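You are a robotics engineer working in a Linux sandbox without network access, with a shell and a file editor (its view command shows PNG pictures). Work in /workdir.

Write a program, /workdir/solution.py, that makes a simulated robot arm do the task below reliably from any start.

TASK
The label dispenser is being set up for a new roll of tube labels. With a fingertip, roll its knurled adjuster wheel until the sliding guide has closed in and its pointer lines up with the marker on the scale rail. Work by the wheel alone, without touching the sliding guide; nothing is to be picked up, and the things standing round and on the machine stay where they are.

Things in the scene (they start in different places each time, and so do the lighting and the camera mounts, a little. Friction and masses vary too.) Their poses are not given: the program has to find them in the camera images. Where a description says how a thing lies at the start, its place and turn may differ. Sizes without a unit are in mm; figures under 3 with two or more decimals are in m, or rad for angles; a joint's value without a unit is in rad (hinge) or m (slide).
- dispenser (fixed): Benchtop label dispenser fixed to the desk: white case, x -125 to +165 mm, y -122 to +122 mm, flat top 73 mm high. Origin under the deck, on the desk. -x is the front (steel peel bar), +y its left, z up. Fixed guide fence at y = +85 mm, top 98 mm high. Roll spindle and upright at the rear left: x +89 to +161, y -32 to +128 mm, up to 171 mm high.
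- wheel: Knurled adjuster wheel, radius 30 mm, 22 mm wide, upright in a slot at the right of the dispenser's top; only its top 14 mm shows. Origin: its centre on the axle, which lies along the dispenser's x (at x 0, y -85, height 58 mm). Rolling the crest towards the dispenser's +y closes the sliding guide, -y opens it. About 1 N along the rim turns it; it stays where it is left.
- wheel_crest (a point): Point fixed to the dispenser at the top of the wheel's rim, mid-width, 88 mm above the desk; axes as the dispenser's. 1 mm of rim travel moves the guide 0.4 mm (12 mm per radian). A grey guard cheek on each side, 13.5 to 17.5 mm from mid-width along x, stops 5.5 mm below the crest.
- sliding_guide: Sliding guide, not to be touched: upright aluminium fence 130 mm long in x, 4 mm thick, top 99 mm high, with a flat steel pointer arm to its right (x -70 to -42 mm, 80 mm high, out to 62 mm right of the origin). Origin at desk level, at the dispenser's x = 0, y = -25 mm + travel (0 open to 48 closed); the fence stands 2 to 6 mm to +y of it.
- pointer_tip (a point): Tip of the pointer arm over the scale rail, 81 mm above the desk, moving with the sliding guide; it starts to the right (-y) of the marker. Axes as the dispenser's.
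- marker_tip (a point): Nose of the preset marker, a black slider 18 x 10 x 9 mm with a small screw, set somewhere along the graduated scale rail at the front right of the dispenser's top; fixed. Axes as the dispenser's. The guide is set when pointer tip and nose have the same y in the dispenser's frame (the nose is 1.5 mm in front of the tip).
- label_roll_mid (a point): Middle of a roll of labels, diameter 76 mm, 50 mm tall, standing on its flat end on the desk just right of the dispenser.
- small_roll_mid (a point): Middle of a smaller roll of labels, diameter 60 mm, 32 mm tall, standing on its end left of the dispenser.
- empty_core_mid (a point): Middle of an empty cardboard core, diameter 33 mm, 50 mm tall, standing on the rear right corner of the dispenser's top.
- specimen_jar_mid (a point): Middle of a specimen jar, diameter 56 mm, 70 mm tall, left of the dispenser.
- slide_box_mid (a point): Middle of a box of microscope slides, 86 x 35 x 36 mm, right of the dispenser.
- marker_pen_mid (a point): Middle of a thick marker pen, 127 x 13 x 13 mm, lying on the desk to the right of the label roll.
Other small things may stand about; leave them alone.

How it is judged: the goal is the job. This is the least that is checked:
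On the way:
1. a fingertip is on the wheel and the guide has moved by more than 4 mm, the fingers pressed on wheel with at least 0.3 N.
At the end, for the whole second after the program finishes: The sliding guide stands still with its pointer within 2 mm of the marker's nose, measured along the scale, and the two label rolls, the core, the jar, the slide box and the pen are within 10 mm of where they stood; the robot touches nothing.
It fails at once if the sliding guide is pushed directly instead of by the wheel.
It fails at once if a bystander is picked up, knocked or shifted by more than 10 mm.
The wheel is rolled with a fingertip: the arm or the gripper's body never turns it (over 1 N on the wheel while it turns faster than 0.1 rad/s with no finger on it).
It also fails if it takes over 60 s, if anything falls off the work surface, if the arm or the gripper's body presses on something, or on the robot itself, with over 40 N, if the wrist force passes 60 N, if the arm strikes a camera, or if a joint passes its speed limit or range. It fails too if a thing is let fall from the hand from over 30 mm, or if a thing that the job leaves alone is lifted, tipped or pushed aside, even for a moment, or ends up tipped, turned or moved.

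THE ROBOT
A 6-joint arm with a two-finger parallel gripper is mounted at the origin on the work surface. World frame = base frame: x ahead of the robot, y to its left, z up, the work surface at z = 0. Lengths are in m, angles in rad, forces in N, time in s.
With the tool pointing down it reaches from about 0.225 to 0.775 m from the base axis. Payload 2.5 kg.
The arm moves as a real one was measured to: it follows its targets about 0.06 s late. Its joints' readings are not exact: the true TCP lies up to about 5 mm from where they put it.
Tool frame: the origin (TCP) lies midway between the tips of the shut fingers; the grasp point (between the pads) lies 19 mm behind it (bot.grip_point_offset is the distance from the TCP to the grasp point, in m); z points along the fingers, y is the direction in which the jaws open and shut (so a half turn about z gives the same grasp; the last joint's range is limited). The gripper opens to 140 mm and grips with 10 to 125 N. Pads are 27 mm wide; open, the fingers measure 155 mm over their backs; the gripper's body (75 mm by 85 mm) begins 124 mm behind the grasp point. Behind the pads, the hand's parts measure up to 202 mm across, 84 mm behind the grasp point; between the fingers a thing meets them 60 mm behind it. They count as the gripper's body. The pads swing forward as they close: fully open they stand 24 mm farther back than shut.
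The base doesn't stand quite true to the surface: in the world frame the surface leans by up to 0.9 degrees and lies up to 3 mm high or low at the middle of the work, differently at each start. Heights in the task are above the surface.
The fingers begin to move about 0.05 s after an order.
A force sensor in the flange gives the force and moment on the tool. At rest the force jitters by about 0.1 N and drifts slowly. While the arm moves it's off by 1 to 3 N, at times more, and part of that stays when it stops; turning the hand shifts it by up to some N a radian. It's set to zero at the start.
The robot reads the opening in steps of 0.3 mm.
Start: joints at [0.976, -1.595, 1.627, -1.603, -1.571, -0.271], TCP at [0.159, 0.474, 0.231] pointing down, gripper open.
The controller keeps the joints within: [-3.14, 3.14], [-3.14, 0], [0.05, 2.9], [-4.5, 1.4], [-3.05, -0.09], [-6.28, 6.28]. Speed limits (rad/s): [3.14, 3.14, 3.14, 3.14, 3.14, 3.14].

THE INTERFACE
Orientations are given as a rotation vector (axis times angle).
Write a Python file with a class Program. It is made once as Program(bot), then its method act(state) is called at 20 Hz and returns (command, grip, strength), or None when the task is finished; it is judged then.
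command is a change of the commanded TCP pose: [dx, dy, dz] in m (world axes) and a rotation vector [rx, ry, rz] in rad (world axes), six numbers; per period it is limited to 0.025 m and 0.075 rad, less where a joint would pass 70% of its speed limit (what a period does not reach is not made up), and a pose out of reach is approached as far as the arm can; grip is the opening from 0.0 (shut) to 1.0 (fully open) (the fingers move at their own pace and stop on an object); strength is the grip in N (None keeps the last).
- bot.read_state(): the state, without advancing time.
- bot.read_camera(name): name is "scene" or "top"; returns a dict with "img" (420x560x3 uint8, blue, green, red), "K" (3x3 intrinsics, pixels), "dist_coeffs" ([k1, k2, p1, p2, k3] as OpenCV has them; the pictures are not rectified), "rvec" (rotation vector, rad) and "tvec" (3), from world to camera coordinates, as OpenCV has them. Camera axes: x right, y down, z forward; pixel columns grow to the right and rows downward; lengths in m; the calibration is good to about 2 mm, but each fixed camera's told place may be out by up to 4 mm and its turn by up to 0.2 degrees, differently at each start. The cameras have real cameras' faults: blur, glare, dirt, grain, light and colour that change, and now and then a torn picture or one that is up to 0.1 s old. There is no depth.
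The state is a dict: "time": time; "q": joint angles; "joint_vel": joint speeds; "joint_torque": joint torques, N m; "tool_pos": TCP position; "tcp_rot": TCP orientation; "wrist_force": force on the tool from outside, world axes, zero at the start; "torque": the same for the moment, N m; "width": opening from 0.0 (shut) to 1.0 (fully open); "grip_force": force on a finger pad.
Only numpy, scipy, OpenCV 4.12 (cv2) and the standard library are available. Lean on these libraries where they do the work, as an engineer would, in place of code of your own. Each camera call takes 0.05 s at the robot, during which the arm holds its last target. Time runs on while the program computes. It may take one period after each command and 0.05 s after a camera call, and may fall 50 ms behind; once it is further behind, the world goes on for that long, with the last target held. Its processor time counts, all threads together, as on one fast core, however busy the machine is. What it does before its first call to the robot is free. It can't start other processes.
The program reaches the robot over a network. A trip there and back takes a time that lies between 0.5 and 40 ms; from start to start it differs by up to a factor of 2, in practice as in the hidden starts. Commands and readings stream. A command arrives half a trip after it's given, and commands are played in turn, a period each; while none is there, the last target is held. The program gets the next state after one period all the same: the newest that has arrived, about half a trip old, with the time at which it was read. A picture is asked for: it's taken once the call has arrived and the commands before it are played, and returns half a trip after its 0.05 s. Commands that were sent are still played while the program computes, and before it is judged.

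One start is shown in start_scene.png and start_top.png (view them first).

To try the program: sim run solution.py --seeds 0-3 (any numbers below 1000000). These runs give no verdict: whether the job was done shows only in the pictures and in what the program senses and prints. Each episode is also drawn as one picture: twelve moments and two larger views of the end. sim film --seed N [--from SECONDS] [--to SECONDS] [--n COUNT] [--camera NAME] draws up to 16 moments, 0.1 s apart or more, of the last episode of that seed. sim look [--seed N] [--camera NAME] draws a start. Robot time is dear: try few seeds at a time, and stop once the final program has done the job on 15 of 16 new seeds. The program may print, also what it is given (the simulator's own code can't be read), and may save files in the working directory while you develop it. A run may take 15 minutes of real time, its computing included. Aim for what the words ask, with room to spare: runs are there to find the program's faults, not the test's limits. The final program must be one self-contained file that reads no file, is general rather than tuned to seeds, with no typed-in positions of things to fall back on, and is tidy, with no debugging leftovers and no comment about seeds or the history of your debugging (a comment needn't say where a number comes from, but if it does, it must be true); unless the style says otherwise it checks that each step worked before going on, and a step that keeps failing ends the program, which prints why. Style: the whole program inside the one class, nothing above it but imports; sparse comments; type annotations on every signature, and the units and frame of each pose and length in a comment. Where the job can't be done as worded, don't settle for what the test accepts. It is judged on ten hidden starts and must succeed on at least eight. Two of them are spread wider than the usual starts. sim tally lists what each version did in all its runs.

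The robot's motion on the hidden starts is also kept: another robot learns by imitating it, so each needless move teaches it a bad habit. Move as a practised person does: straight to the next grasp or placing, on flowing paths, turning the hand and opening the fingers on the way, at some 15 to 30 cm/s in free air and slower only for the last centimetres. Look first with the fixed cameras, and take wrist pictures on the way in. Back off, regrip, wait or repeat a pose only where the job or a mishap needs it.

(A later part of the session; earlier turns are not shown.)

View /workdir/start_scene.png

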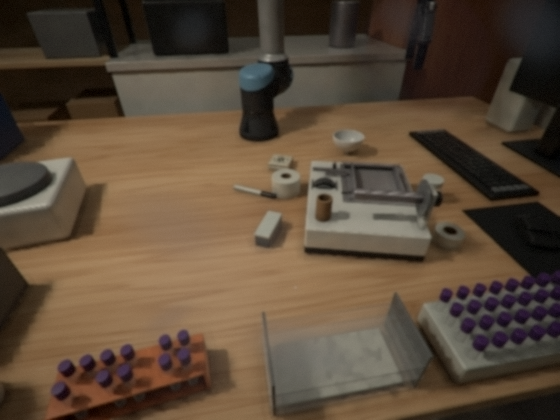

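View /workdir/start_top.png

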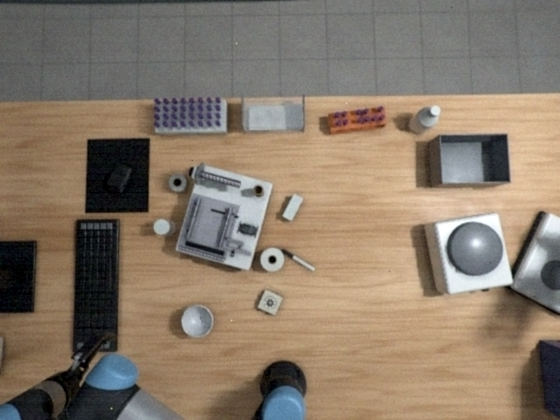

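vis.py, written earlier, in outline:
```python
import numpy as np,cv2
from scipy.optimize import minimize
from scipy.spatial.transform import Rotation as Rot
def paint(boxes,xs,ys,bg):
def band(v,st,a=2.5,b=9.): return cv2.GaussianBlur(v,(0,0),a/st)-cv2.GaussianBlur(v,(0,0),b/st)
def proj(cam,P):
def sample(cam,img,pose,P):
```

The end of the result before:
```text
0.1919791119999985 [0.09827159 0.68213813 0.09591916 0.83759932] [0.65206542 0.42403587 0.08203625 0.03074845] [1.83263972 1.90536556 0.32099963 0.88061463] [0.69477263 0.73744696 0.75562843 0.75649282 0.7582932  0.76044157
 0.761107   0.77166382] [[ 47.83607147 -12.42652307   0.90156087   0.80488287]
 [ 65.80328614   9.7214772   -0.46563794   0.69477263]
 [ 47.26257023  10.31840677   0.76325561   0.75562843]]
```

```bash
cd /workdir; cat > v6.py <<'E'
from vis import *
import pickle
np.set_printoptions(linewidth=200,precision=2,suppress=True)
cams=pickle.load(open('allcams.pkl','rb'))
sh=np.arange(-30,-5,.1)
def scan(c,img,boxes,b,sh,a=2.2,bb=6):
    P,v=paint(boxes,np.arange(b[0]-15,b[1]+15,1.),np.arange(b[2]-15,b[3]+15,1.),0); P[...,2]=boxes[0][4]
    T=band(v,1,a,bb)[15:-15,15:-15].ravel(); P=P[15:-15,15:-15].reshape(1,-1,3); T=T-T.mean(); T/=np.linalg.norm(T)
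    S=sample(c,img,c['p'],P+sh[:,None,None]*[0,1,0]); S-=S.mean(1,keepdims=True)
    return S@T/np.linalg.norm(S,axis=1),S@T
for sg in (1.2,2.0):
  R=[]
  for c in cams:
    L=np.log(c['img'].mean(2)+12).astype(np.float32); hp=L-cv2.GaussianBlur(L,(0,0),sg); bb=np.hypot(sg*3.15,2.2)
    r=[]
    for boxes,b in (([(32.5,37.5,-7.5,-2.5,81,-1)],(31,42,-10,0)),([(-47.5,-42.5,-7.5,-2.5,81,-1)],(-52,-38,-11,1)),([(27.3,32.3,19,80,77,-1)],(24,36,13,27)),([(27.3,32.3,-60,-10,77,-1),(32.5,37.5,-7.5,-2.5,81,-1)],(24,41,-15,0))):
        n_,a_=scan(c,hp,boxes,b,sh,2.2,bb); r+=[sh[np.argmax(n_)],n_.max(),sh[np.argmax(a_)]]
    R.append(r)
  R=np.array(R); y=np.array([c['p'][1] for c in cams])
  print(sg,'ncc min',R[:,1::3].min(0),np.median(R[:,1::3],0))
  for i,j in ((0,3),(2,5),(6,3),(9,3),(3,5),(0,2),(6,0)):
    d=R[:,i]-R[:,j]; ok=abs(d-np.median(d))<3; p=np.polyfit(y[ok],d[ok],1); print(i,j,(~ok).sum(),d[ok].std(),p,(d-np.polyval(p,y))[ok].std())
for c,r in zip(cams,R): c['g']=r[3]
print(np.sort(R[:,3]))
pickle.dump(cams,open('allcams.pkl','wb'))
T=[]
for c in cams[:48]:
    P,_=paint([],np.arange(55,-100,-.7),np.arange(30,-80,-.7)+c['g'],0); P[...,2]=80
    im=sample(c,c['img'],c['p'],P); T.append(np.clip(im*235/np.percentile(im,98),0,255).astype(np.uint8))
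cv2.imwrite('o.png',np.vstack([np.hstack(T[i:i+12]) for i in range(0,48,12)]))
E
python3 v6.py
```

View /workdir/o.png

```text
1.2 ncc min [0.36 0.65 0.49 0.47] [0.82 0.87 0.89 0.86]
0 3 2 0.7875106770847378 [-1.78  0.31] 0.7725629114306888
2 5 3 0.74476814162201 [-0.38 -0.01] 0.7440863300030934
6 3 1 1.037498796214697 [4.05 1.32] 0.9780157752787869
9 3 1 0.8814420857971157 [ 1.47 -0.78] 0.8725882250791732
3 5 0 0.4448845495144778 [ 2.23 -0.06] 0.40221653232365656
0 2 2 0.42128502329077955 [0.6  0.22] 0.4182887282107714
6 0 4 1.244745759905518 [5.56 1.05] 1.149731536784318
2.0 ncc min [0.34 0.64 0.39 0.58] [0.83 0.89 0.89 0.88]
0 3 3 0.768817903575449 [-0.82  0.35] 0.7656940544981138
2 5 4 0.7191737511573655 [-0.67 -0.03] 0.7169201819815363
6 3 6 1.057854253502726 [-0.14  1.19] 1.0577944278827072
9 3 3 0.9626707371146753 [-0.75 -0.72] 0.960557881670721
3 5 1 0.5115265390817689 [ 3.26 -0.08] 0.4302920516227899
0 2 3 0.559547518630496 [2.32 0.29] 0.5236869687300705
6 0 6 1.2117828223598366 [0.4  0.85] 1.211326114978555
[-25.8 -25.  -24.5 -24.4 -24.2 -23.9 -23.7 -23.3 -23.3 -23.1 -23.  -23.  -22.9 -22.9 -22.8 -22.8 -22.7 -22.6 -22.2 -21.8 -21.8 -21.8 -21.8 -21.7 -21.7 -21.4 -21.4 -21.  -20.8 -20.5 -20.4 -20.3 -20.3
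 -20.2 -20.1 -20.1 -19.9 -19.7 -19.7 -19.7 -19.3 -19.2 -19.2 -19.2 -19.1 -19.  -18.7 -18.6 -18.5 -18.2 -17.9 -17.9 -17.8 -17.7 -17.7 -17.5 -17.4 -17.2 -17.1 -17.1 -17.  -16.9 -16.8 -16.8 -16.6 -16.4
 -16.2 -16.1 -16.1 -15.9 -15.8 -15.8 -15.6 -15.5 -15.5 -15.4 -15.4 -15.3 -15.2 -15.1 -15.  -14.9 -14.9 -14.7 -14.4 -14.1 -13.8 -12.9]
```

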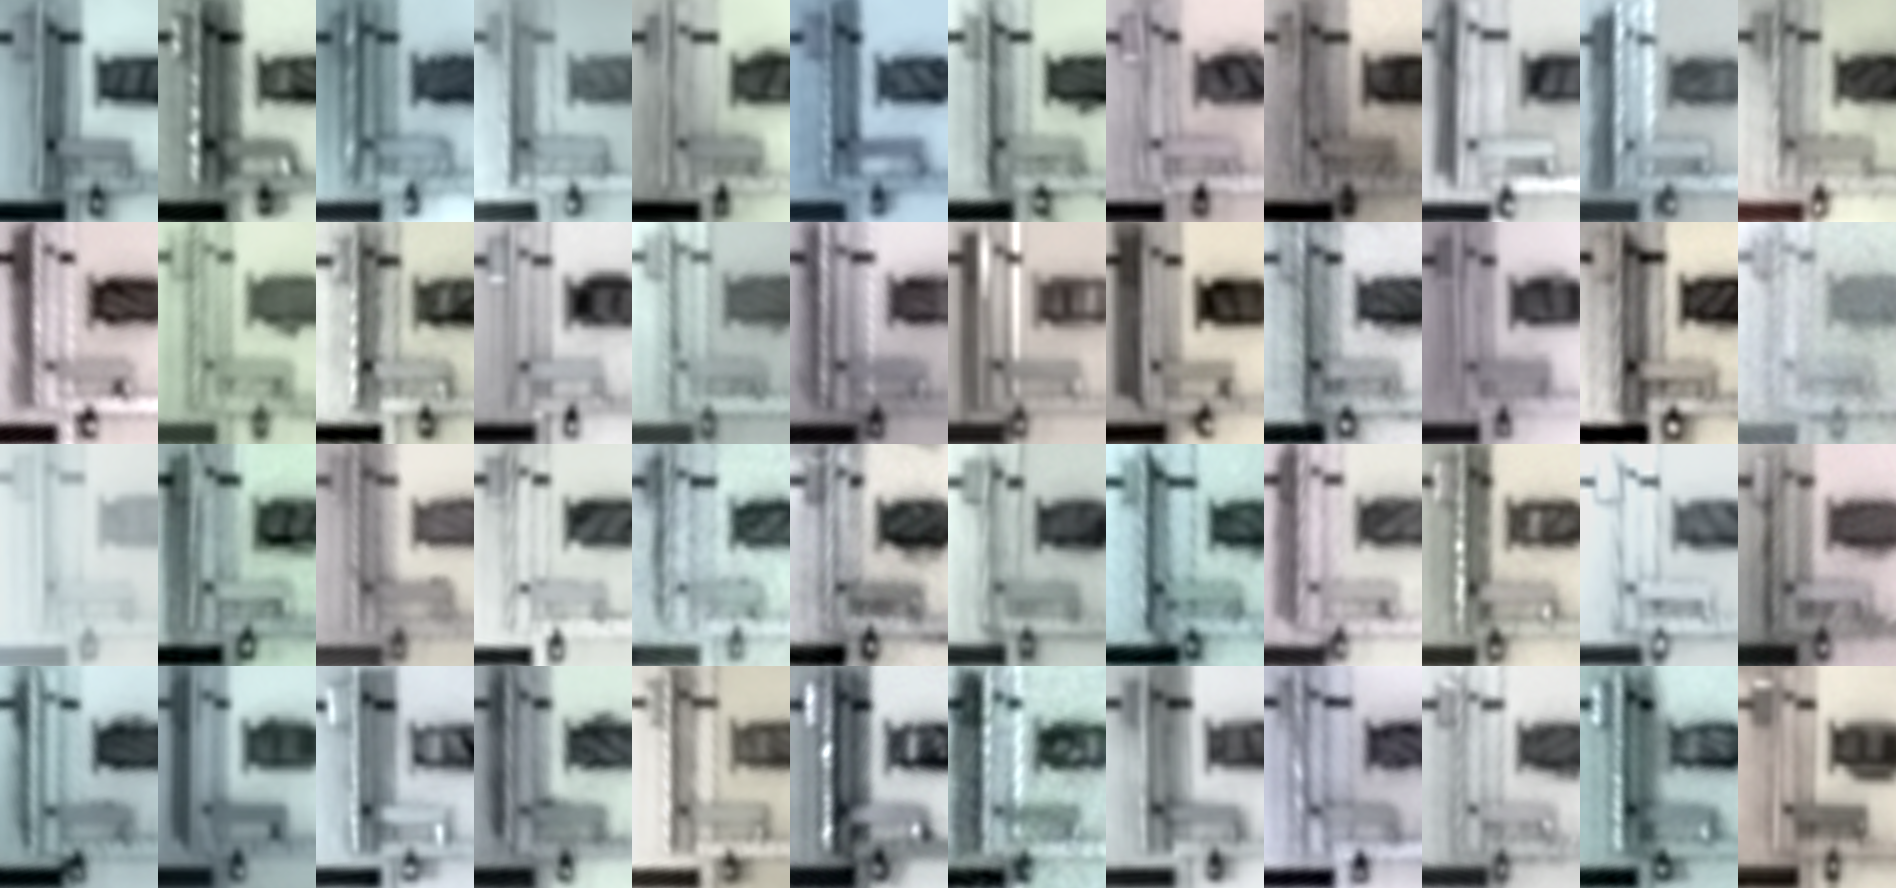

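```bash
cd /workdir; mkdir -p logs; (sed '/^if __name__/,$d' vis.py; cat <<'E'
import pickle
class Program:
    def __init__(s,bot):
        s.bot=bot; s.log=[]; s.pics=[]; s.g=s.run()
    def act(s,st):
        s.st=st
        c=next(s.g,None)
        if c is None: pickle.dump((s.log,s.pics,s.pose),open('/workdir/logs/e_%d.pkl'%(s.pose[1]*1000),'wb'))
        return c
    def look(s):
        f=[s.bot.read_camera('top') for i in range(3)]; c=dict(f[0]); c['img']=np.median([x['img'] for x in f],0).astype(np.float32); s.pics.append(c); return c
    def go(s,p,R=None,tag=''):
        R=s.R if R is None else R
        d=np.r_[p-s.p,(R*s.R.inv()).as_rotvec()]; s.p=p.copy(); s.R=R
        st=s.st; s.log.append((tag,st['time'],s.D.inv().apply(p-s.o),s.D.inv().apply(st['tool_pos']-s.o),s.D.inv().apply(st['wrist_force']),st['width'],s.D.inv().apply(st['torque'])))
        return d,0.,60.
    def run(s):
        s.pose,q=locate(s.look()); s.D=D=Rot.from_euler('z',s.pose[2]); s.o=np.r_[s.pose[:2],0]+D.apply([0,-.085,.088])
        s.p=p0=s.st['tool_pos'].copy(); s.R=R0=Rot.from_rotvec(s.st['tcp_rot'])
        al=np.radians(20)
        R1=D*Rot.from_euler('y',al)*Rot.from_matrix([[0,1,0],[1,0,0],[0,0,-1]])
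        p3=s.o+D.apply([-.0075,-.008,.02]); p2=p3+[0,0,.14]; p1=(p0+p2)/2
        N=60
        for i in range(1,N+1):
            t=i/N; u=t*t*(3-2*t)
            yield s.go((1-u)**3*p0+3*u*(1-u)**2*p1+3*u*u*(1-u)*p2+u**3*p3,Rot.from_rotvec((R1*R0.inv()).as_rotvec()*min(1,u*1.1))*R0,'fly')
        for i in range(4): yield s.go(s.p,tag='wait')
        s.look(); f0=s.st['wrist_force']
        for i in range(100):
            if (s.st['wrist_force']-f0)[2]>6: break
            yield s.go(s.p-[0,0,.0004],tag='down')
        for i in range(6): yield s.go(s.p,tag='hold')
        for i in range(24): yield s.go(s.p+D.apply([0,.0015,0])+[0,0,np.clip(((s.st['wrist_force']-f0)[2]-7)*4e-5,-5e-4,5e-4)],tag='roll')
        for i in range(4): yield s.go(s.p,tag='hold')
        s.look()
        for i in range(10): yield s.go(s.p+[0,0,.001],tag='up')
        s.look()
E
) > exp.py; sim run exp.py --seeds 1; cat > pl.py <<'E'
import pickle,sys,numpy as np,cv2
from vis import *
np.set_printoptions(linewidth=200,precision=2,suppress=True)
log,pics,pose=pickle.load(open(sys.argv[1],'rb'))
for l in log[50:]: print(l[0],round(l[1],2),l[2]*1000,l[3]*1000,l[4],round(l[5],3))
T=[]
for c in pics:
    P,_=paint([],np.arange(200,-160,-.8),np.arange(160,-200,-.8),0); P[...,2]=80
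    im=sample(c,c['img'],pose,P); T.append(np.clip(im*235/np.percentile(im,98),0,255).astype(np.uint8))
cv2.imwrite('o.png',np.hstack(T))
E
python3 pl.py logs/e_22*.pkl
```

View /workdir/o.png

```text
seed 1: ran (9.82 s, 0.1 s of it while the program computed)
  peaks (forces smoothed over 0.04 s; joint_speed as a share of its limit): {'wrist_N': 11.78, 'joint_speed': 0.32}
seed 1 drawn, picture: /workdir/pics/film_9_1.png
1 run
fly 2.8 [-8.52 -5.63 43.91] [-9.99 -2.19 56.11] [ 4.27  2.35 -0.69] 0.0
fly 2.85 [-8.15 -6.48 39.37] [-9.26 -3.81 50.95] [ 4.51  1.54 -1.07] 0.0
fly 2.9 [-7.89 -7.08 35.19] [-8.72 -5.1  46.02] [ 3.18  3.   -1.81] 0.0
fly 2.95 [-7.72 -7.49 31.41] [-8.33 -6.08 41.36] [ 2.42  2.26 -1.08] 0.0
fly 3.0 [-7.61 -7.75 28.09] [-8.05 -6.8  37.04] [ 2.86  1.97 -1.79] 0.0
fly 3.05 [-7.55 -7.89 25.28] [-7.85 -7.3  33.09] [ 3.95  1.3  -2.02] 0.0
fly 3.1 [-7.51 -7.97 23.02] [-7.72 -7.63 29.57] [ 3.27  2.42 -1.97] 0.0
fly 3.15 [-7.5  -7.99 21.36] [-7.64 -7.82 26.53] [ 4.68  2.5  -1.4 ] 0.0
fly 3.2 [-7.5  -8.   20.35] [-7.6  -7.92 24.02] [ 4.65  1.81 -2.  ] 0.0
fly 3.25 [-7.5 -8.  20. ] [-7.56 -7.97 22.12] [ 5.05  2.28 -2.68] 0.0
wait 3.3 [-7.5 -8.  20. ] [-7.57 -7.98 20.8 ] [ 3.21  2.   -1.79] 0.0
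wait 3.35 [-7.5 -8.  20. ] [-7.59 -7.98 20.12] [ 2.9   2.02 -1.55] 0.0
wait 3.4 [-7.5 -8.  20. ] [-7.57 -7.99 19.94] [ 3.42  2.56 -0.83] 0.0
wait 3.45 [-7.5 -8.  20. ] [-7.53 -7.99 19.95] [ 3.43  3.01 -1.08] 0.0
down 3.5 [-7.5 -8.  19.6] [-7.51 -8.   19.98] [ 3.72  2.82 -1.31] 0.0
down 3.75 [-7.5 -8.  19.2] [-7.49 -8.   19.99] [ 4.08  2.6  -1.3 ] 0.0
down 3.8 [-7.5 -8.  18.8] [-7.48 -8.01 19.78] [ 4.07  2.87 -1.43] 0.0
down 3.85 [-7.5 -8.  18.4] [-7.48 -8.01 19.4 ] [ 3.99  3.09 -1.75] 0.0
down 3.9 [-7.5 -8.  18. ] [-7.5  -8.   18.99] [ 3.28  3.06 -1.07] 0.0
down 3.95 [-7.5 -8.  17.6] [-7.5  -8.   18.58] [ 3.65  2.55 -1.38] 0.0
down 4.0 [-7.5 -8.  17.2] [-7.5  -8.   18.18] [ 3.63  2.91 -1.35] 0.0
down 4.05 [-7.5 -8.  16.8] [-7.5  -8.   17.78] [ 3.51  3.11 -1.39] 0.0
down 4.1 [-7.5 -8.  16.4] [-7.51 -7.99 17.38] [ 3.59  3.07 -2.18] 0.0
down 4.15 [-7.5 -8.  16. ] [-7.5  -8.   16.98] [ 4.01  2.53 -1.58] 0.0
down 4.2 [-7.5 -8.  15.6] [-7.5  -8.   16.58] [ 3.61  2.19 -1.66] 0.0
down 4.25 [-7.5 -8.  15.2] [-7.5  -7.99 16.18] [ 3.54  2.17 -1.94] 0.0
down 4.3 [-7.5 -8.  14.8] [-7.5  -8.   15.79] [ 3.62  2.8  -1.47] 0.0
down 4.35 [-7.5 -8.  14.4] [-7.5  -8.   15.38] [ 3.21  3.18 -1.45] 0.0
down 4.4 [-7.5 -8.  14. ] [-7.5  -8.   14.98] [ 3.21  2.77 -1.56] 0.0
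down 4.45 [-7.5 -8.  13.6] [-7.5  -8.   14.58] [ 2.98  2.24 -1.88] 0.0
down 4.5 [-7.5 -8.  13.2] [-7.51 -8.   14.18] [ 3.65  2.1  -1.26] 0.0
down 4.55 [-7.5 -8.  12.8] [-7.5  -7.99 13.78] [ 3.85  2.27 -1.83] 0.0
down 4.6 [-7.5 -8.  12.4] [-7.5  -8.   13.38] [ 3.78  1.96 -1.63] 0.0
down 4.65 [-7.5 -8.  12. ] [-7.5  -8.   12.98] [ 3.35  1.55 -1.19] 0.0
down 4.7 [-7.5 -8.  11.6] [-7.5  -8.   12.58] [ 3.15  2.   -1.73] 0.0
down 4.75 [-7.5 -8.  11.2] [-7.5  -8.01 12.18] [ 4.01  2.62 -1.22] 0.0
down 4.8 [-7.5 -8.  10.8] [-7.5  -8.   11.78] [ 4.24  2.65 -0.98] 0.0
down 4.85 [-7.5 -8.  10.4] [-7.5  -8.   11.38] [ 4.33  2.07 -0.77] 0.0
down 4.9 [-7.5 -8.  10. ] [-7.5  -8.01 10.98] [ 3.71  2.19 -0.49] 0.0
down 4.95 [-7.5 -8.   9.6] [-7.5  -8.   10.59] [ 3.57  1.49 -1.11] 0.0
down 5.0 [-7.5 -8.   9.2] [-7.51 -8.01 10.17] [ 3.17  1.43 -0.9 ] 0.0
down 5.05 [-7.5 -8.   8.8] [-7.5  -8.    9.78] [ 3.56  2.1  -0.85] 0.0
down 5.1 [-7.5 -8.   8.4] [-7.5  -8.    9.38] [ 4.17  2.46 -1.27] 0.0
down 5.15 [-7.5 -8.   8. ] [-7.51 -7.99  8.97] [ 4.19  2.2  -0.23] 0.0
down 5.2 [-7.5 -8.   7.6] [-7.5  -7.99  8.58] [ 4.21  2.53 -0.6 ] 0.0
down 5.25 [-7.5 -8.   7.2] [-7.5  -8.    8.18] [ 4.1   2.89 -1.13] 0.0
down 5.3 [-7.5 -8.   6.8] [-7.5  -8.    7.78] [ 4.    2.35 -0.67] 0.0
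down 5.35 [-7.5 -8.   6.4] [-7.51 -8.    7.38] [ 3.93  2.21 -0.8 ] 0.0
down 5.4 [-7.5 -8.   6. ] [-7.5  -8.    6.98] [ 3.86  2.02 -0.56] 0.0
down 5.45 [-7.5 -8.   5.6] [-7.5  -8.    6.58] [ 3.56  1.92 -0.73] 0.0
down 5.5 [-7.5 -8.   5.2] [-7.5  -8.    6.18] [ 3.62  1.82 -0.76] 0.0
down 5.55 [-7.5 -8.   4.8] [-7.5  -8.    5.78] [ 4.15  2.09 -0.75] 0.0
down 5.6 [-7.5 -8.   4.4] [-7.5  -8.    5.38] [ 3.4   2.78 -1.06] 0.0
down 5.65 [-7.5 -8.   4. ] [-7.5  -8.    4.98] [ 3.38  2.41 -1.5 ] 0.0
down 5.7 [-7.5 -8.   3.6] [-7.5  -8.    4.58] [ 3.33  2.25 -1.12] 0.0
down 5.75 [-7.5 -8.   3.2] [-7.5  -8.    4.18] [ 3.87  2.59 -0.9 ] 0.0
down 5.8 [-7.5 -8.   2.8] [-7.5  -8.01  3.79] [3.7  1.92 0.74] -0.0
down 5.85 [-7.5 -8.   2.4] [-7.44 -8.03  3.51] [3.43 2.3  4.09] -0.0
hold 5.9 [-7.5 -8.   2.4] [-7.38 -8.04  3.29] [3.16 2.99 7.52] -0.0
hold 5.95 [-7.5 -8.   2.4] [-7.32 -8.08  3.11] [ 2.77  3.25 10.47] -0.0
hold 6.0 [-7.5 -8.   2.4] [-7.3  -8.11  3.08] [ 1.88  2.9  11.32] -0.0
hold 6.05 [-7.5 -8.   2.4] [-7.29 -8.11  3.12] [ 2.59  3.15 10.69] -0.0
hold 6.1 [-7.5 -8.   2.4] [-7.28 -8.12  3.12] [ 2.37  3.1  10.92] -0.0
hold 6.15 [-7.5 -8.   2.4] [-7.29 -8.11  3.12] [ 2.41  3.02 10.6 ] -0.0
roll 6.2 [-7.5 -6.5  2.6] [-7.29 -8.11  3.11] [ 2.55  3.15 10.74] -0.0
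roll 6.25 [-7.5 -5.   2.8] [-7.28 -7.98  3.12] [ 2.54  2.55 10.63] -0.0
roll 6.3 [-7.5 -3.5  2.9] [-7.32 -7.33  3.21] [2.56 1.35 8.12] -0.0
roll 6.35 [-7.5  -2.    2.91] [-7.35 -5.99  3.32] [1.98 1.27 6.01] -0.0
roll 6.4 [-7.5  -0.5   2.94] [-7.36 -4.46  3.38] [2.77 2.02 6.52] -0.0
roll 6.45 [-7.5   1.    2.94] [-7.36 -2.94  3.39] [3.75 1.34 5.51] -0.0
roll 6.5 [-7.5   2.5   2.91] [-7.35 -1.42  3.4 ] [3.99 0.28 5.16] -0.0
roll 6.55 [-7.5  4.   2.9] [-7.33  0.08  3.39] [4.66 2.09 5.39] -0.0
roll 6.6 [-7.5   5.5   2.84] [-7.33  1.61  3.36] [4.47 1.57 4.24] -0.0
roll 6.65 [-7.5   7.    2.78] [-7.34  3.14  3.32] [4.32 1.73 4.14] -0.0
roll 6.7 [-7.5  8.5  2.7] [-7.36  4.68  3.23] [2.55 1.26 3.57] -0.0
roll 6.75 [-7.5  10.    2.55] [-7.38  6.22  3.11] [4.14 1.59 2.06] -0.0
roll 6.8 [-7.5  11.5   2.32] [-7.39  7.73  2.97] [ 4.36  2.06 -0.13] -0.0
roll 6.85 [-7.5  13.    2.07] [-7.41  9.24  2.78] [ 4.41  2.51 -0.65] -0.0
roll 6.9 [-7.5  14.5   1.79] [-7.43 10.73  2.54] [ 4.3   1.49 -1.35] -0.0
roll 6.95 [-7.5  16.    1.53] [-7.46 12.26  2.26] [ 3.94  2.5  -0.76] -0.0
roll 7.0 [-7.5  17.5   1.26] [-7.49 13.8   1.94] [ 4.65  1.58 -1.11] -0.0
roll 7.05 [-7.5  19.    0.94] [-7.5  15.31  1.66] [ 4.8   1.02 -2.32] -0.0
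roll 7.1 [-7.5  20.5   0.65] [-7.5  16.82  1.38] [ 3.32  1.88 -1.39] -0.0
roll 7.15 [-7.5  22.    0.37] [-7.5  18.31  1.08] [ 3.79  2.58 -1.29] -0.0
roll 7.2 [-7.5  23.5   0.07] [-7.5  19.82  0.78] [ 3.13  1.85 -1.81] -0.0
roll 7.25 [-7.5  25.   -0.23] [-7.5  21.32  0.5 ] [ 3.13  1.94 -1.78] -0.0
roll 7.3 [-7.5  26.5  -0.54] [-7.5  22.82  0.21] [ 3.15  1.43 -2.1 ] -0.0
roll 7.35 [-7.5  28.   -0.81] [-7.5  24.32 -0.09] [ 2.79  1.47 -1.14] -0.0
hold 7.4 [-7.5  28.   -0.81] [-7.5  25.81 -0.39] [ 3.8   1.32 -1.34] -0.0
hold 7.45 [-7.5  28.   -0.81] [-7.52 27.27 -0.68] [ 3.6   2.93 -1.39] -0.0
hold 7.5 [-7.5  28.   -0.81] [-7.52 27.96 -0.79] [ 3.34  2.89 -1.2 ] -0.0
hold 7.55 [-7.5  28.   -0.81] [-7.51 28.06 -0.82] [ 3.32  2.43 -1.45] -0.0
up 7.6 [-7.5  28.    0.19] [-7.5  28.05 -0.81] [ 3.51  2.53 -1.34] -0.0
up 7.86 [-7.5  28.    1.19] [-7.53 28.01 -0.78] [ 3.56  2.06 -1.77] -0.0
up 7.91 [-7.5  28.    2.19] [-7.58 28.01 -0.25] [ 3.4   1.91 -1.66] -0.0
up 7.96 [-7.5  28.    3.19] [-7.55 28.    0.69] [ 4.25  1.47 -1.24] -0.0
up 8.01 [-7.5  28.    4.19] [-7.51 28.    1.7 ] [ 4.08  1.96 -1.01] -0.0
up 8.06 [-7.5  28.    5.19] [-7.51 28.    2.72] [ 3.6   3.06 -1.07] -0.0
up 8.11 [-7.5  28.    6.19] [-7.5  28.    3.73] [ 4.06  2.05 -1.15] -0.0
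up 8.16 [-7.5  28.    7.19] [-7.5  28.    4.73] [ 5.01  2.23 -1.53] -0.0
up 8.21 [-7.5  28.    8.19] [-7.5  28.    5.73] [ 4.3   2.84 -2.03] -0.0
up 8.26 [-7.5  28.    9.19] [-7.5  28.    6.73] [ 3.33  2.32 -1.71] -0.0
```

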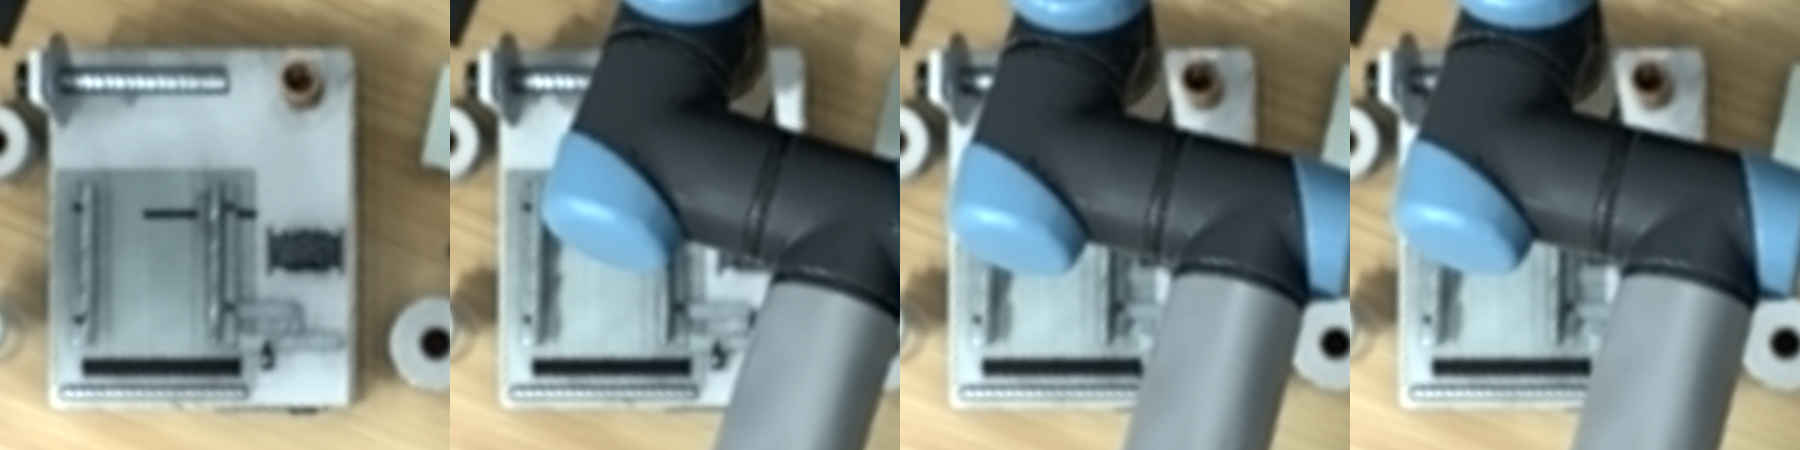

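```bash
cd /workdir; python3 - <<'E'
s=open('exp.py').read()
s=s.replace("np.radians(20)","0.").replace("[-.0075,-.008,.02]","[0,-.026,.012]")
a=s.index("        s.look(); f0"); 
s=s[:a]+'''        f0=s.st['wrist_force']
        for i in range(100):
            if (s.st['wrist_force']-f0)[2]>3 or s.p[2]<.076: break
            yield s.go(s.p-[0,0,.0004],tag='down')
        for i in range(4): yield s.go(s.p,tag='hold')
        sl=.3
        for i in range(130):
            e=(s.st['wrist_force']-f0)[2]-9; sl+=e*.006
            if sl<-.65 and i>60: break
            yield s.go(s.p+D.apply([0,.0005,0])+[0,0,sl*.0005+e*2e-5],tag='roll')
        for i in range(4): yield s.go(s.p,tag='hold')
        for i in range(10): yield s.go(s.p+D.apply([0,.001,.002]),tag='up')
        for i in range(20): yield s.go(s.p+D.apply([0,-.003,.002]),Rot.from_rotvec(D.apply([.025,0,0]))*s.R,tag='away')
        for i in range(4): yield s.go(s.p,tag='hold')
        s.look()
'''
open('exp.py','w').write(s)
E
rm logs/*; sim run exp.py --seeds 1-2; cat > pl2.py <<'E'
import pickle,sys,glob,numpy as np,cv2
from vis import *
T=[];G=np.full((400,1800,3),255,np.uint8)
for k,f in enumerate(glob.glob('logs/e_*')):
    log,pics,pose=pickle.load(open(f,'rb'))
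    f0=np.mean([l[4] for l in log if l[0]=='wait'],0)
    A=np.array([[*l[3]*1000,*(l[4]-f0)] for l in log if l[0]=='roll'])
    print(f); print(np.round(np.c_[A,A[:,2]+A[:,5]/17][::4],2))
    print('path',np.hypot(*np.diff(A[:,1:3],axis=0).T).sum())
    for a in A: cv2.circle(G,(int(900+a[1]*22),int(100-(a[2]+a[5]/17)*22)),2,(255*k,0,255-255*k),-1)
    for c in pics:
        P,_=paint([],np.arange(200,-160,-.8),np.arange(160,-200,-.8),0); P[...,2]=80
        im=sample(c,c['img'],pose,P); T.append(np.clip(im*235/np.percentile(im,98),0,255).astype(np.uint8))
cv2.imwrite('o.png',np.vstack([np.hstack(T),G]))
E
python3 pl2.py
```

View /workdir/o.png

```text
seed 1: ran (13.34 s, 0.08 s of it while the program computed)
  peaks (forces smoothed over 0.04 s; joint_speed as a share of its limit): {'wrist_N': 10.72, 'joint_speed': 0.34}
seed 2: ran (13.99 s)
  peaks (forces smoothed over 0.04 s; joint_speed as a share of its limit): {'wrist_N': 10.94, 'joint_speed': 0.36}
seed 1 drawn, picture: /workdir/pics/film_11_1.png
seed 2 drawn, picture: /workdir/pics/film_11_2.png
2 run
logs/e_14.pkl
[[ 2.500e-01 -2.631e+01 -1.780e+00 -3.900e+00 -1.200e+00  1.009e+01
  -1.190e+00]
 [ 2.100e-01 -2.523e+01 -1.480e+00 -3.590e+00 -1.980e+00  8.210e+00
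  -9.900e-01]
 [ 2.000e-01 -2.312e+01 -1.030e+00 -3.090e+00 -1.570e+00  7.620e+00
  -5.800e-01]
 [ 1.800e-01 -2.103e+01 -7.100e-01 -2.930e+00 -6.400e-01  6.340e+00
  -3.400e-01]
 [ 1.800e-01 -1.895e+01 -5.800e-01 -2.300e+00 -4.000e-01  5.930e+00
  -2.300e-01]
 [ 2.100e-01 -1.694e+01 -5.800e-01 -2.310e+00 -8.800e-01  6.560e+00
  -2.000e-01]
 [ 2.600e-01 -1.494e+01 -6.100e-01 -3.760e+00 -8.800e-01  7.960e+00
  -1.400e-01]
 [ 3.000e-01 -1.295e+01 -6.200e-01 -2.480e+00 -4.800e-01  1.018e+01
  -2.000e-02]
 [ 3.100e-01 -1.095e+01 -5.900e-01 -3.220e+00 -5.000e-01  1.020e+01
   1.000e-02]
 [ 3.100e-01 -8.970e+00 -5.600e-01 -3.980e+00 -3.700e-01  9.750e+00
   1.000e-02]
 [ 3.100e-01 -6.960e+00 -5.400e-01 -3.660e+00 -2.000e-02  9.150e+00
  -1.000e-02]
 [ 3.400e-01 -4.970e+00 -5.400e-01 -3.050e+00 -4.300e-01  1.007e+01
   5.000e-02]
 [ 3.600e-01 -2.980e+00 -5.400e-01 -3.720e+00 -6.400e-01  8.970e+00
  -1.000e-02]
 [ 3.900e-01 -9.800e-01 -5.300e-01 -2.850e+00 -7.800e-01  1.057e+01
   9.000e-02]
 [ 3.800e-01  1.020e+00 -4.800e-01 -3.030e+00 -4.600e-01  8.840e+00
   4.000e-02]
 [ 4.000e-01  3.020e+00 -4.700e-01 -2.210e+00 -4.200e-01  9.710e+00
   1.000e-01]
 [ 4.100e-01  5.010e+00 -4.700e-01 -2.330e+00 -1.150e+00  9.100e+00
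   6.000e-02]
 [ 4.400e-01  7.040e+00 -4.900e-01 -1.410e+00 -1.390e+00  9.550e+00
   7.000e-02]
 [ 4.300e-01  9.110e+00 -5.700e-01 -2.000e+00  2.900e-01  8.420e+00
  -7.000e-02]
 [ 4.300e-01  1.118e+01 -7.700e-01 -1.230e+00  5.000e-02  6.630e+00
  -3.800e-01]
 [ 4.300e-01  1.324e+01 -1.150e+00 -1.610e+00  1.080e+00  7.190e+00
  -7.300e-01]
 [ 4.200e-01  1.530e+01 -1.640e+00 -1.080e+00  1.020e+00  6.510e+00
  -1.260e+00]
 [ 4.100e-01  1.733e+01 -2.290e+00 -9.000e-01  1.600e+00  5.280e+00
  -1.980e+00]
 [ 4.300e-01  1.939e+01 -3.150e+00 -6.300e-01  1.920e+00  5.710e+00
  -2.810e+00]
 [ 4.500e-01  2.148e+01 -4.220e+00 -2.000e-01  2.350e+00  5.210e+00
  -3.920e+00]
 [ 4.600e-01  2.357e+01 -5.520e+00 -2.100e-01  3.100e+00  5.710e+00
  -5.180e+00]]
path 52.287325107426405
logs/e_226.pkl
[[  0.19 -26.28   1.    -2.87  -1.17  10.48   1.61]
 [  0.12 -25.05   1.24  -1.94  -1.     6.09   1.6 ]
 [  0.1  -22.94   1.4   -0.91  -1.34   5.46   1.72]
 [  0.12 -20.93   1.42  -1.89  -0.69   6.07   1.77]
 [  0.16 -18.97   1.38  -2.55  -0.87   7.62   1.83]
 [  0.19 -17.01   1.36  -2.62  -0.81   8.8    1.88]
 [  0.2  -15.03   1.36  -3.83  -0.07   9.27   1.9 ]
 [  0.23 -13.06   1.37  -2.88  -1.11   9.96   1.95]
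 [  0.24 -11.05   1.39  -3.12  -1.41  10.31   2.  ]
 [  0.23  -9.04   1.4   -2.25  -0.75   9.4    1.95]
 [  0.23  -7.05   1.41  -2.78  -1.18  10.28   2.02]
 [  0.25  -5.05   1.44  -3.11  -1.24   9.79   2.01]
 [  0.25  -3.06   1.46  -3.14  -1.01   8.91   1.99]
 [  0.27  -1.06   1.48  -2.1   -1.38  10.08   2.08]
 [  0.26   0.96   1.49  -2.02  -1.87   9.29   2.04]
 [  0.28   3.     1.49  -1.26  -1.03   8.96   2.02]
 [  0.28   5.06   1.39  -1.39  -1.     8.05   1.86]
 [  0.28   7.13   1.16  -1.63   0.09   7.3    1.59]
 [  0.29   9.21   0.79  -0.8    0.14   6.45   1.17]
 [  0.29  11.27   0.26  -1.42   0.96   6.24   0.63]
 [  0.29  13.34  -0.43  -0.94   0.67   6.6   -0.04]
 [  0.29  15.39  -1.27  -0.28   1.85   6.22  -0.91]
 [  0.29  17.45  -2.32  -0.43   1.93   5.64  -1.98]
 [  0.28  19.5   -3.57   0.31   2.25   6.04  -3.21]]
path 48.67547525848588
```

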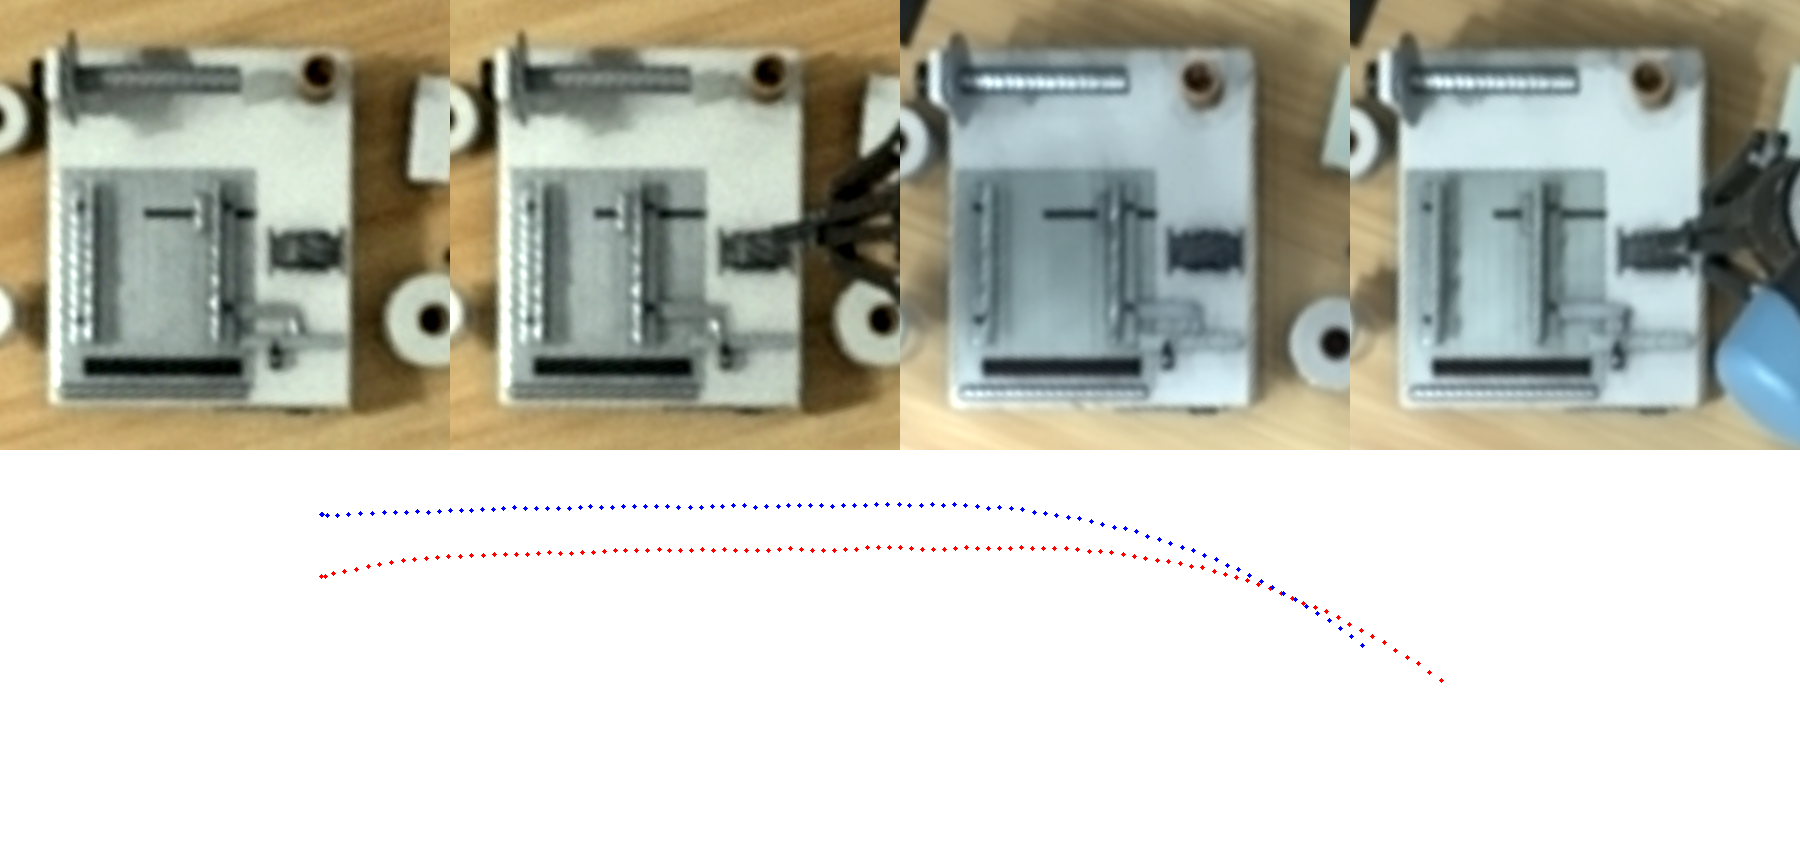

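```bash
cd /workdir; cat > v7.py <<'E'
from vis import *
import pickle,glob
from scipy.ndimage import gaussian_filter, gaussian_filter1d
np.set_printoptions(linewidth=200,precision=2,suppress=True)
cams=pickle.load(open('allcams.pkl','rb'))
ST=.5
def strip(c,xs,ys,z,sx,lin=False):
    L=np.log(c['img'].mean(2)+12).astype(np.float32); P,_=paint([],xs,ys,0); P[...,2]=z
    v=sample(c,L,c['p'],P); return v-gaussian_filter1d(v,sx/ST,axis=0)
xs=np.arange(-90,70,ST); ys=np.arange(-120,70,ST)
FE={'scr2':([(-47.5,-42.5,-7.5,-2.5,0,-1)],(-52,-38,-12,2)),'scr1':([(27.3,32.3,-60,-11,0,-1),(32.5,37.5,-7.5,-2.5,0,-.8)],(33,42,-12,2)),
'slotR':([(27.3,32.3,-60,-11,0,-1),(32.5,37.5,-7.5,-2.5,0,-.8)],(23,32,-17,-4)),'both':([(27.3,32.3,-60,-11,0,-1),(32.5,37.5,-7.5,-2.5,0,-.8)],(23,42,-17,2)),'slotL':([(27.3,32.3,20,80,0,-1)],(23,37,13,27))}
for sx in (4,8):
  E={k:[] for k in FE}; Q={k:[] for k in FE}; AV=[]
  for c in cams:
    v=strip(c,xs,ys,79,sx).astype(np.float32)
    for k,(bx,b) in FE.items():
        ty=np.arange(-70,50,ST); _,t=paint(bx,xs,ty,0); t=gaussian_filter(t,2.2/ST); t=t-gaussian_filter1d(t,sx/ST,axis=0)
        r=(xs>=b[0])&(xs<=b[1]); t=t[r][:,(ty>=b[2])&(ty<=b[3])].astype(np.float32)
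        s=cv2.matchTemplate(v[r],t,cv2.TM_CCOEFF_NORMED)[0]; o=ys[:len(s)]-b[2]; s[abs(o-c['g'])>5]=-1; i=s.argmax()
        d=.5*(s[i-1]-s[i+1])/(s[i-1]-2*s[i]+s[i+1]); E[k].append(o[i]+d*ST); Q[k].append(s[i])
  y=np.array([c['p'][1] for c in cams]); print(sx,{k:np.round([np.min(Q[k]),np.median(Q[k])],2) for k in Q})
  K=list(FE)
  for i,a in enumerate(K):
    for b in K[i+1:]:
        d=np.array(E[a])-E[b]; p=np.polyfit(y,d,1); print(a,b,d.std().round(2),p,(d-np.polyval(p,y)).std().round(2),abs(d-np.polyval(p,y)).max().round(1))
for c,a,b in zip(cams,E['scr2'],E['both']): c['g2']=(a+b)/2
pickle.dump(cams,open('allcams.pkl','wb'))
E
python3 v7.py
```

```text
4 {'scr2': array([0.74, 0.95], dtype=float32), 'scr1': array([0.34, 0.94], dtype=float32), 'slotR': array([0.54, 0.94], dtype=float32), 'both': array([0.55, 0.92], dtype=float32), 'slotL': array([0.53, 0.92], dtype=float32)}
scr2 scr1 0.72 [-0.02  0.37] 0.72 3.8
scr2 slotR 1.07 [5.3  0.17] 0.97 4.7
scr2 both 0.8 [1.75 0.34] 0.79 3.7
scr2 slotL 1.14 [ 2.77 -1.34] 1.12 6.0
scr1 slotR 1.02 [ 5.32 -0.2 ] 0.91 3.9
scr1 both 0.38 [ 1.77 -0.03] 0.35 0.9
scr1 slotL 1.3 [ 2.79 -1.7 ] 1.28 6.5
slotR both 0.81 [-3.54  0.17] 0.75 3.5
slotR slotL 1.57 [-2.53 -1.5 ] 1.56 10.2
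both slotL 1.33 [ 1.02 -1.68] 1.33 7.4
8 {'scr2': array([0.77, 0.94], dtype=float32), 'scr1': array([0.43, 0.95], dtype=float32), 'slotR': array([0.65, 0.96], dtype=float32), 'both': array([0.65, 0.94], dtype=float32), 'slotL': array([0.57, 0.93], dtype=float32)}
scr2 scr1 0.75 [-0.64  0.22] 0.75 3.8
scr2 slotR 0.86 [4.7  0.19] 0.76 4.3
scr2 both 0.75 [1.65 0.25] 0.74 3.2
scr2 slotL 0.88 [ 4.87 -1.36] 0.78 2.7
scr1 slotR 0.95 [ 5.34 -0.03] 0.83 4.0
scr1 both 0.43 [2.29 0.03] 0.38 1.0
scr1 slotL 1.12 [ 5.51 -1.58] 1.02 3.2
slotR both 0.75 [-3.05  0.06] 0.71 3.3
slotR slotL 0.9 [ 0.17 -1.55] 0.9 3.6
both slotL 1.03 [ 3.23 -1.61] 1.0 3.0
```

```bash
cd /workdir; cat > v8.py <<'E'
from vis import *
import pickle,glob
from scipy.ndimage import gaussian_filter, gaussian_filter1d
np.set_printoptions(linewidth=200,precision=2,suppress=True)
cams=pickle.load(open('allcams.pkl','rb'))
ST=.5
def slide(c,boxes,win,z,axis,offs,off=12):
    L=np.log(np.maximum(c['img'].mean(2)+off,1)).astype(np.float32)
    xs=np.arange(win[0]-20,win[1]+20,ST); ty=np.arange(win[2]-20,win[3]+20,ST); ys=np.arange(ty[0]+offs[0],ty[-1]+offs[1]+.1,ST)
    P,_=paint([],xs,ys,0); P[...,2]=z; v=sample(c,L,c['p'],P); t=gaussian_filter(paint(boxes,xs,ty,0)[1],2.2/ST)
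    v,t=[(a-gaussian_filter1d(a,8/ST,axis=axis))[40:-40,40:-40] for a in (v,t)]
    return cv2.matchTemplate(v,t,cv2.TM_CCOEFF_NORMED)[0]
def peak(s,o):
    i=s[1:-1].argmax()+1; return o+ST*(i+.5*(s[i-1]-s[i+1])/(s[i-1]-2*s[i]+s[i+1])),s[i]
MK=[(-95,-78,-5,5,0,-1),(-78,-75,-3.5,3.5,0,-1),(-75,-72,-1.5,1.5,0,-1),(-89.5,-85,-2.2,2.2,0,.3)]
GU=[(-47.5,-42.5,-7.5,-2.5,0,-1),(32.5,37.5,-7.5,-2.5,0,-.8),(27.3,32.3,-60,-11,0,-1),(27.3,32.3,21.5,80,0,-1)]
GW=[((-52,-38,-12,2),81),((33,42,-12,2),81),((23,32,-17,-4),76),((23,37,14,28),76)]
def guide(c): 
    S=[slide(c,GU,w,z,0,(-30,28)) for w,z in GW]; return peak(np.mean(S,0),-30),S
if __name__=='__main__':
  y=np.array([c['p'][1] for c in cams])
  R=np.array([[peak(slide(c,MK,w,80,1,(-80,-30)),-80) for w in ((-98,-72,-8,8),(-98,-89,-8,8),(-85,-72,-8,8))]+[peak(slide(c,MK,(-98,-72,-8,8),80,1,(-80,-30),500),-80)] for c in cams])
  print(R[:,:,1].min(0),np.median(R[:,:,1],0)); print(np.sort(R[:,0,0]))
  for i,j in ((1,2),(0,3)):
    d=R[:,i,0]-R[:,j,0]; print(np.polyfit(y,d,1),d.std(),np.sort(abs(d))[-5:])
  for c,r in zip(cams,R): c['m']=r[0,0]
  Q=[]
  for c in cams:
    (c['g'],q),S=guide(c); s=np.mean(S,0); o=-30+ST*np.arange(len(s)); Q.append([q,s[abs(o-c['g'])>4].max(),c['g']-c['g2']]+[peak(np.where(abs(o-c['g'])<4,a,-1),-30)[0]-c['g'] for a in S])
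  Q=np.array(Q); print(Q[np.argsort(Q[:,0]-Q[:,1])[:8]],Q.mean(0),Q.std(0),[np.polyfit(y,q,1)[0].round(1) for q in Q.T[3:]]); print(np.sort([c['g'] for c in cams])); print(np.sort([c['m']-c['g']+58.5 for c in cams]))
  for sel in (y<0,(y>0)&(y<.1),y>.1,y>-9):
    ys=np.arange(-68,-49,1.); P,_=paint([],np.array([-46,-59,-61,-67,-69,-71.]),ys,0); P[...,2]=80.5
    M=np.mean([sample(c,np.log(c['img'].mean(2)+12),c['p'],P+[0,c['g'],0]) for c,s in zip(cams,sel) if s],0); print(sel.sum(),ys); print(((M-M[:,:1])*100).round(0))
  for f in glob.glob('logs/e_*'):
    log,pics,pose=pickle.load(open(f,'rb'))
    for c in pics: c['p']=pose; print(f,guide(c)[0],peak(slide(c,MK,(-98,-72,-8,8),80,1,(-80,-30)),-80))
  pickle.dump(cams,open('allcams.pkl','wb'))
E
python3 v8.py
```

```text
[0.53 0.44 0.66 0.43] [0.88 0.89 0.94 0.88]
[-64.61 -64.35 -64.2  -63.28 -63.01 -62.32 -62.01 -61.64 -60.92 -60.89 -60.65 -60.59 -59.93 -59.09 -59.04 -58.69 -58.44 -58.16 -57.8  -57.63 -57.34 -57.11 -57.1  -57.05 -56.88 -56.82 -56.6  -55.64
 -55.58 -55.34 -54.73 -54.71 -54.48 -54.11 -54.1  -54.04 -53.53 -53.42 -52.74 -52.38 -52.38 -51.87 -51.54 -51.52 -50.83 -50.75 -50.65 -50.44 -50.3  -50.09 -49.5  -49.27 -49.1  -49.05 -49.01 -48.98
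 -48.94 -48.93 -48.78 -48.59 -48.18 -48.13 -47.11 -47.06 -46.68 -46.48 -45.94 -45.91 -45.86 -45.72 -45.71 -45.48 -45.11 -44.42 -44.33 -44.24 -43.78 -43.75 -43.69 -43.5  -43.48 -43.44 -43.2  -42.75
 -42.12 -41.9  -41.68 -40.43]
[-3.96 -0.82] 3.960626357196269 [ 2.93  3.22  4.28  6.49 36.03]
[-0.15  0.05] 0.08698275316502144 [0.21 0.23 0.25 0.27 0.33]
[[ 0.67  0.5   0.93  0.9  -3.36  0.17 -1.21]
 [ 0.89  0.66 -0.44  0.07  0.21 -0.36 -0.42]
 [ 0.94  0.7   0.25 -0.    0.1  -0.17 -0.22]
 [ 0.88  0.63  0.46 -0.27  0.23  0.38 -0.09]
 [ 0.89  0.64 -0.48  0.2  -0.14 -0.43 -0.09]
 [ 0.96  0.71  0.08  0.05  0.11 -0.25 -0.38]
 [ 0.94  0.68  0.04 -0.28  0.74 -0.68 -0.62]
 [ 0.93  0.67  0.54 -0.63  0.8  -0.63 -0.28]] [ 0.93  0.63  0.02  0.11 -0.05 -0.28 -0.08] [0.05 0.05 0.22 0.32 0.49 0.45 0.76] [np.float64(-0.0), np.float64(0.6), np.float64(0.4), np.float64(-0.5)]
[-26.01 -25.51 -25.41 -24.37 -24.36 -23.94 -23.88 -23.77 -23.75 -23.64 -23.6  -23.5  -23.36 -23.11 -23.09 -23.08 -22.9  -22.89 -22.82 -22.63 -22.57 -22.57 -22.37 -22.   -21.98 -21.86 -21.85 -21.45
 -21.29 -21.29 -20.76 -20.45 -20.36 -20.33 -20.32 -20.27 -20.16 -20.14 -20.14 -19.96 -19.85 -19.77 -19.69 -19.69 -19.68 -19.67 -19.55 -19.45 -19.22 -19.19 -19.14 -18.98 -18.93 -18.82 -18.75 -18.36
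 -18.29 -18.16 -18.16 -17.89 -17.82 -17.79 -17.64 -17.59 -17.2  -16.69 -16.54 -16.54 -16.51 -16.47 -16.13 -15.95 -15.93 -15.74 -15.7  -15.53 -15.32 -15.3  -15.28 -15.17 -15.08 -14.93 -14.88 -14.85
 -14.69 -14.58 -14.12 -13.62]
[12.27 12.45 12.86 13.03 13.21 13.5  13.6  15.06 15.76 16.22 16.47 16.49 17.94 17.99 18.25 18.35 18.75 19.49 19.86 19.94 20.08 20.09 20.3  21.02 21.39 21.4  21.54 21.9  22.28 22.51 22.68 22.76 23.1
 23.91 23.97 24.   24.7  25.43 26.06 26.25 26.32 26.41 26.67 26.92 27.04 27.08 27.09 27.16 27.22 27.8  27.99 28.2  29.22 29.43 29.6  29.9  29.94 30.38 30.58 30.85 31.2  31.46 31.6  31.69 31.98 32.33
 32.53 32.55 32.58 32.66 32.71 33.03 33.33 33.58 33.85 33.91 34.91 34.91 34.95 35.08 35.12 36.15 36.62 36.71 36.74 37.4  37.86 38.94]
25 [-68. -67. -66. -65. -64. -63. -62. -61. -60. -59. -58. -57. -56. -55. -54. -53. -52. -51. -50.]
[[  0.  -2.  -4.  -6.  -9. -12. -14. -16. -18. -20. -21. -21. -22. -22. -22. -22. -22. -22. -22.]
 [  0.  -3.  -6.  -9. -12. -15. -17. -17. -17. -16. -16. -18. -23. -28. -33. -36. -37. -35. -31.]
 [  0.  -3.  -6.  -9. -12. -14. -15. -15. -14. -13. -13. -15. -20. -26. -31. -35. -35. -33. -29.]
 [  0.  -1.  -2.  -4.  -7.  -9. -11. -12. -13. -13. -13. -13. -14. -14. -15. -14. -13. -11. -10.]
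 [  0.  -1.  -2.  -3.  -5.  -6.  -8. -10. -11. -12. -12. -11. -11. -10.  -9.  -7.  -6.  -4.  -3.]
 [  0.  -1.  -1.  -2.  -3.  -4.  -6.  -7.  -8.  -8.  -8.  -8.  -7.  -6.  -5.  -3.  -2.  -1.  -0.]]
45 [-68. -67. -66. -65. -64. -63. -62. -61. -60. -59. -58. -57. -56. -55. -54. -53. -52. -51. -50.]
[[  0.  -2.  -4.  -6.  -9. -12. -16. -18. -21. -22. -23. -24. -24. -24. -24. -24. -23. -23. -23.]
 [  0.  -3.  -6. -10. -14. -17. -19. -19. -19. -18. -19. -21. -25. -28. -31. -32. -31. -28. -25.]
 [  0.  -3.  -7. -10. -13. -16. -17. -16. -15. -15. -15. -18. -22. -26. -29. -29. -28. -25. -21.]
 [  0.  -1.  -3.  -5.  -6.  -8.  -9. -11. -11. -12. -12. -13. -13. -13. -13. -12. -10.  -9.  -7.]
 [  0.  -1.  -2.  -3.  -4.  -5.  -7.  -9. -10. -11. -11. -10.  -9.  -8.  -7.  -6.  -5.  -4.  -3.]
 [  0.  -0.  -1.  -1.  -2.  -3.  -5.  -6.  -7.  -8.  -8.  -7.  -6.  -5.  -3.  -3.  -2.  -1.  -1.]]
18 [-68. -67. -66. -65. -64. -63. -62. -61. -60. -59. -58. -57. -56. -55. -54. -53. -52. -51. -50.]
[[  0.  -2.  -4.  -7. -11. -14. -17. -20. -22. -23. -24. -24. -24. -24. -23. -23. -23. -23. -23.]
 [  0.  -3.  -6. -10. -13. -16. -18. -19. -19. -20. -22. -25. -29. -32. -33. -33. -32. -29. -26.]
 [  0.  -3.  -7. -10. -13. -15. -16. -16. -16. -17. -18. -21. -25. -29. -30. -30. -29. -26. -23.]
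 [  0.  -2.  -3.  -5.  -7.  -9. -11. -12. -13. -15. -16. -16. -16. -15. -14. -13. -11. -10.  -9.]
 [  0.  -1.  -2.  -3.  -5.  -6.  -8. -10. -12. -13. -14. -13. -11. -10.  -8.  -7.  -5.  -4.  -4.]
 [  0.  -0.  -1.  -1.  -2.  -4.  -5.  -7.  -8.  -9.  -9.  -8.  -7.  -5.  -3.  -2.  -1.  -1.  -1.]]
88 [-68. -67. -66. -65. -64. -63. -62. -61. -60. -59. -58. -57. -56. -55. -54. -53. -52. -51. -50.]
[[  0.  -2.  -4.  -6.  -9. -13. -16. -18. -20. -22. -23. -23. -23. -23. -23. -23. -23. -23. -23.]
 [  0.  -3.  -6. -10. -13. -16. -18. -19. -18. -18. -19. -21. -25. -29. -32. -33. -33. -30. -27.]
 [  0.  -3.  -7. -10. -13. -15. -16. -16. -15. -14. -15. -18. -22. -27. -30. -31. -30. -27. -24.]
 [  0.  -1.  -3.  -5.  -7.  -8. -10. -11. -12. -13. -13. -14. -14. -14. -14. -13. -11. -10.  -8.]
 [  0.  -1.  -2.  -3.  -4.  -6.  -8. -10. -11. -12. -12. -11. -10.  -9.  -8.  -6.  -5.  -4.  -3.]
 [  0.  -0.  -1.  -1.  -2.  -4.  -5.  -7.  -8.  -8.  -8.  -7.  -6.  -5.  -4.  -3.  -2.  -1.  -1.]]
logs/e_14.pkl (np.float64(-17.05658992752433), np.float32(0.94890493)) (np.float64(-60.66369564831257), np.float32(0.91352373))
logs/e_14.pkl (np.float64(5.1691946387290955), np.float32(0.9401275)) (np.float64(-60.705508306622505), np.float32(0.89890283))
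logs/e_226.pkl (np.float64(-18.32827752828598), np.float32(0.9718113)) (np.float64(-54.071284376084805), np.float32(0.9114548))
logs/e_226.pkl (np.float64(3.0305364802479744), np.float32(0.96749145)) (np.float64(-54.643952667713165), np.float32(0.8551954))
```

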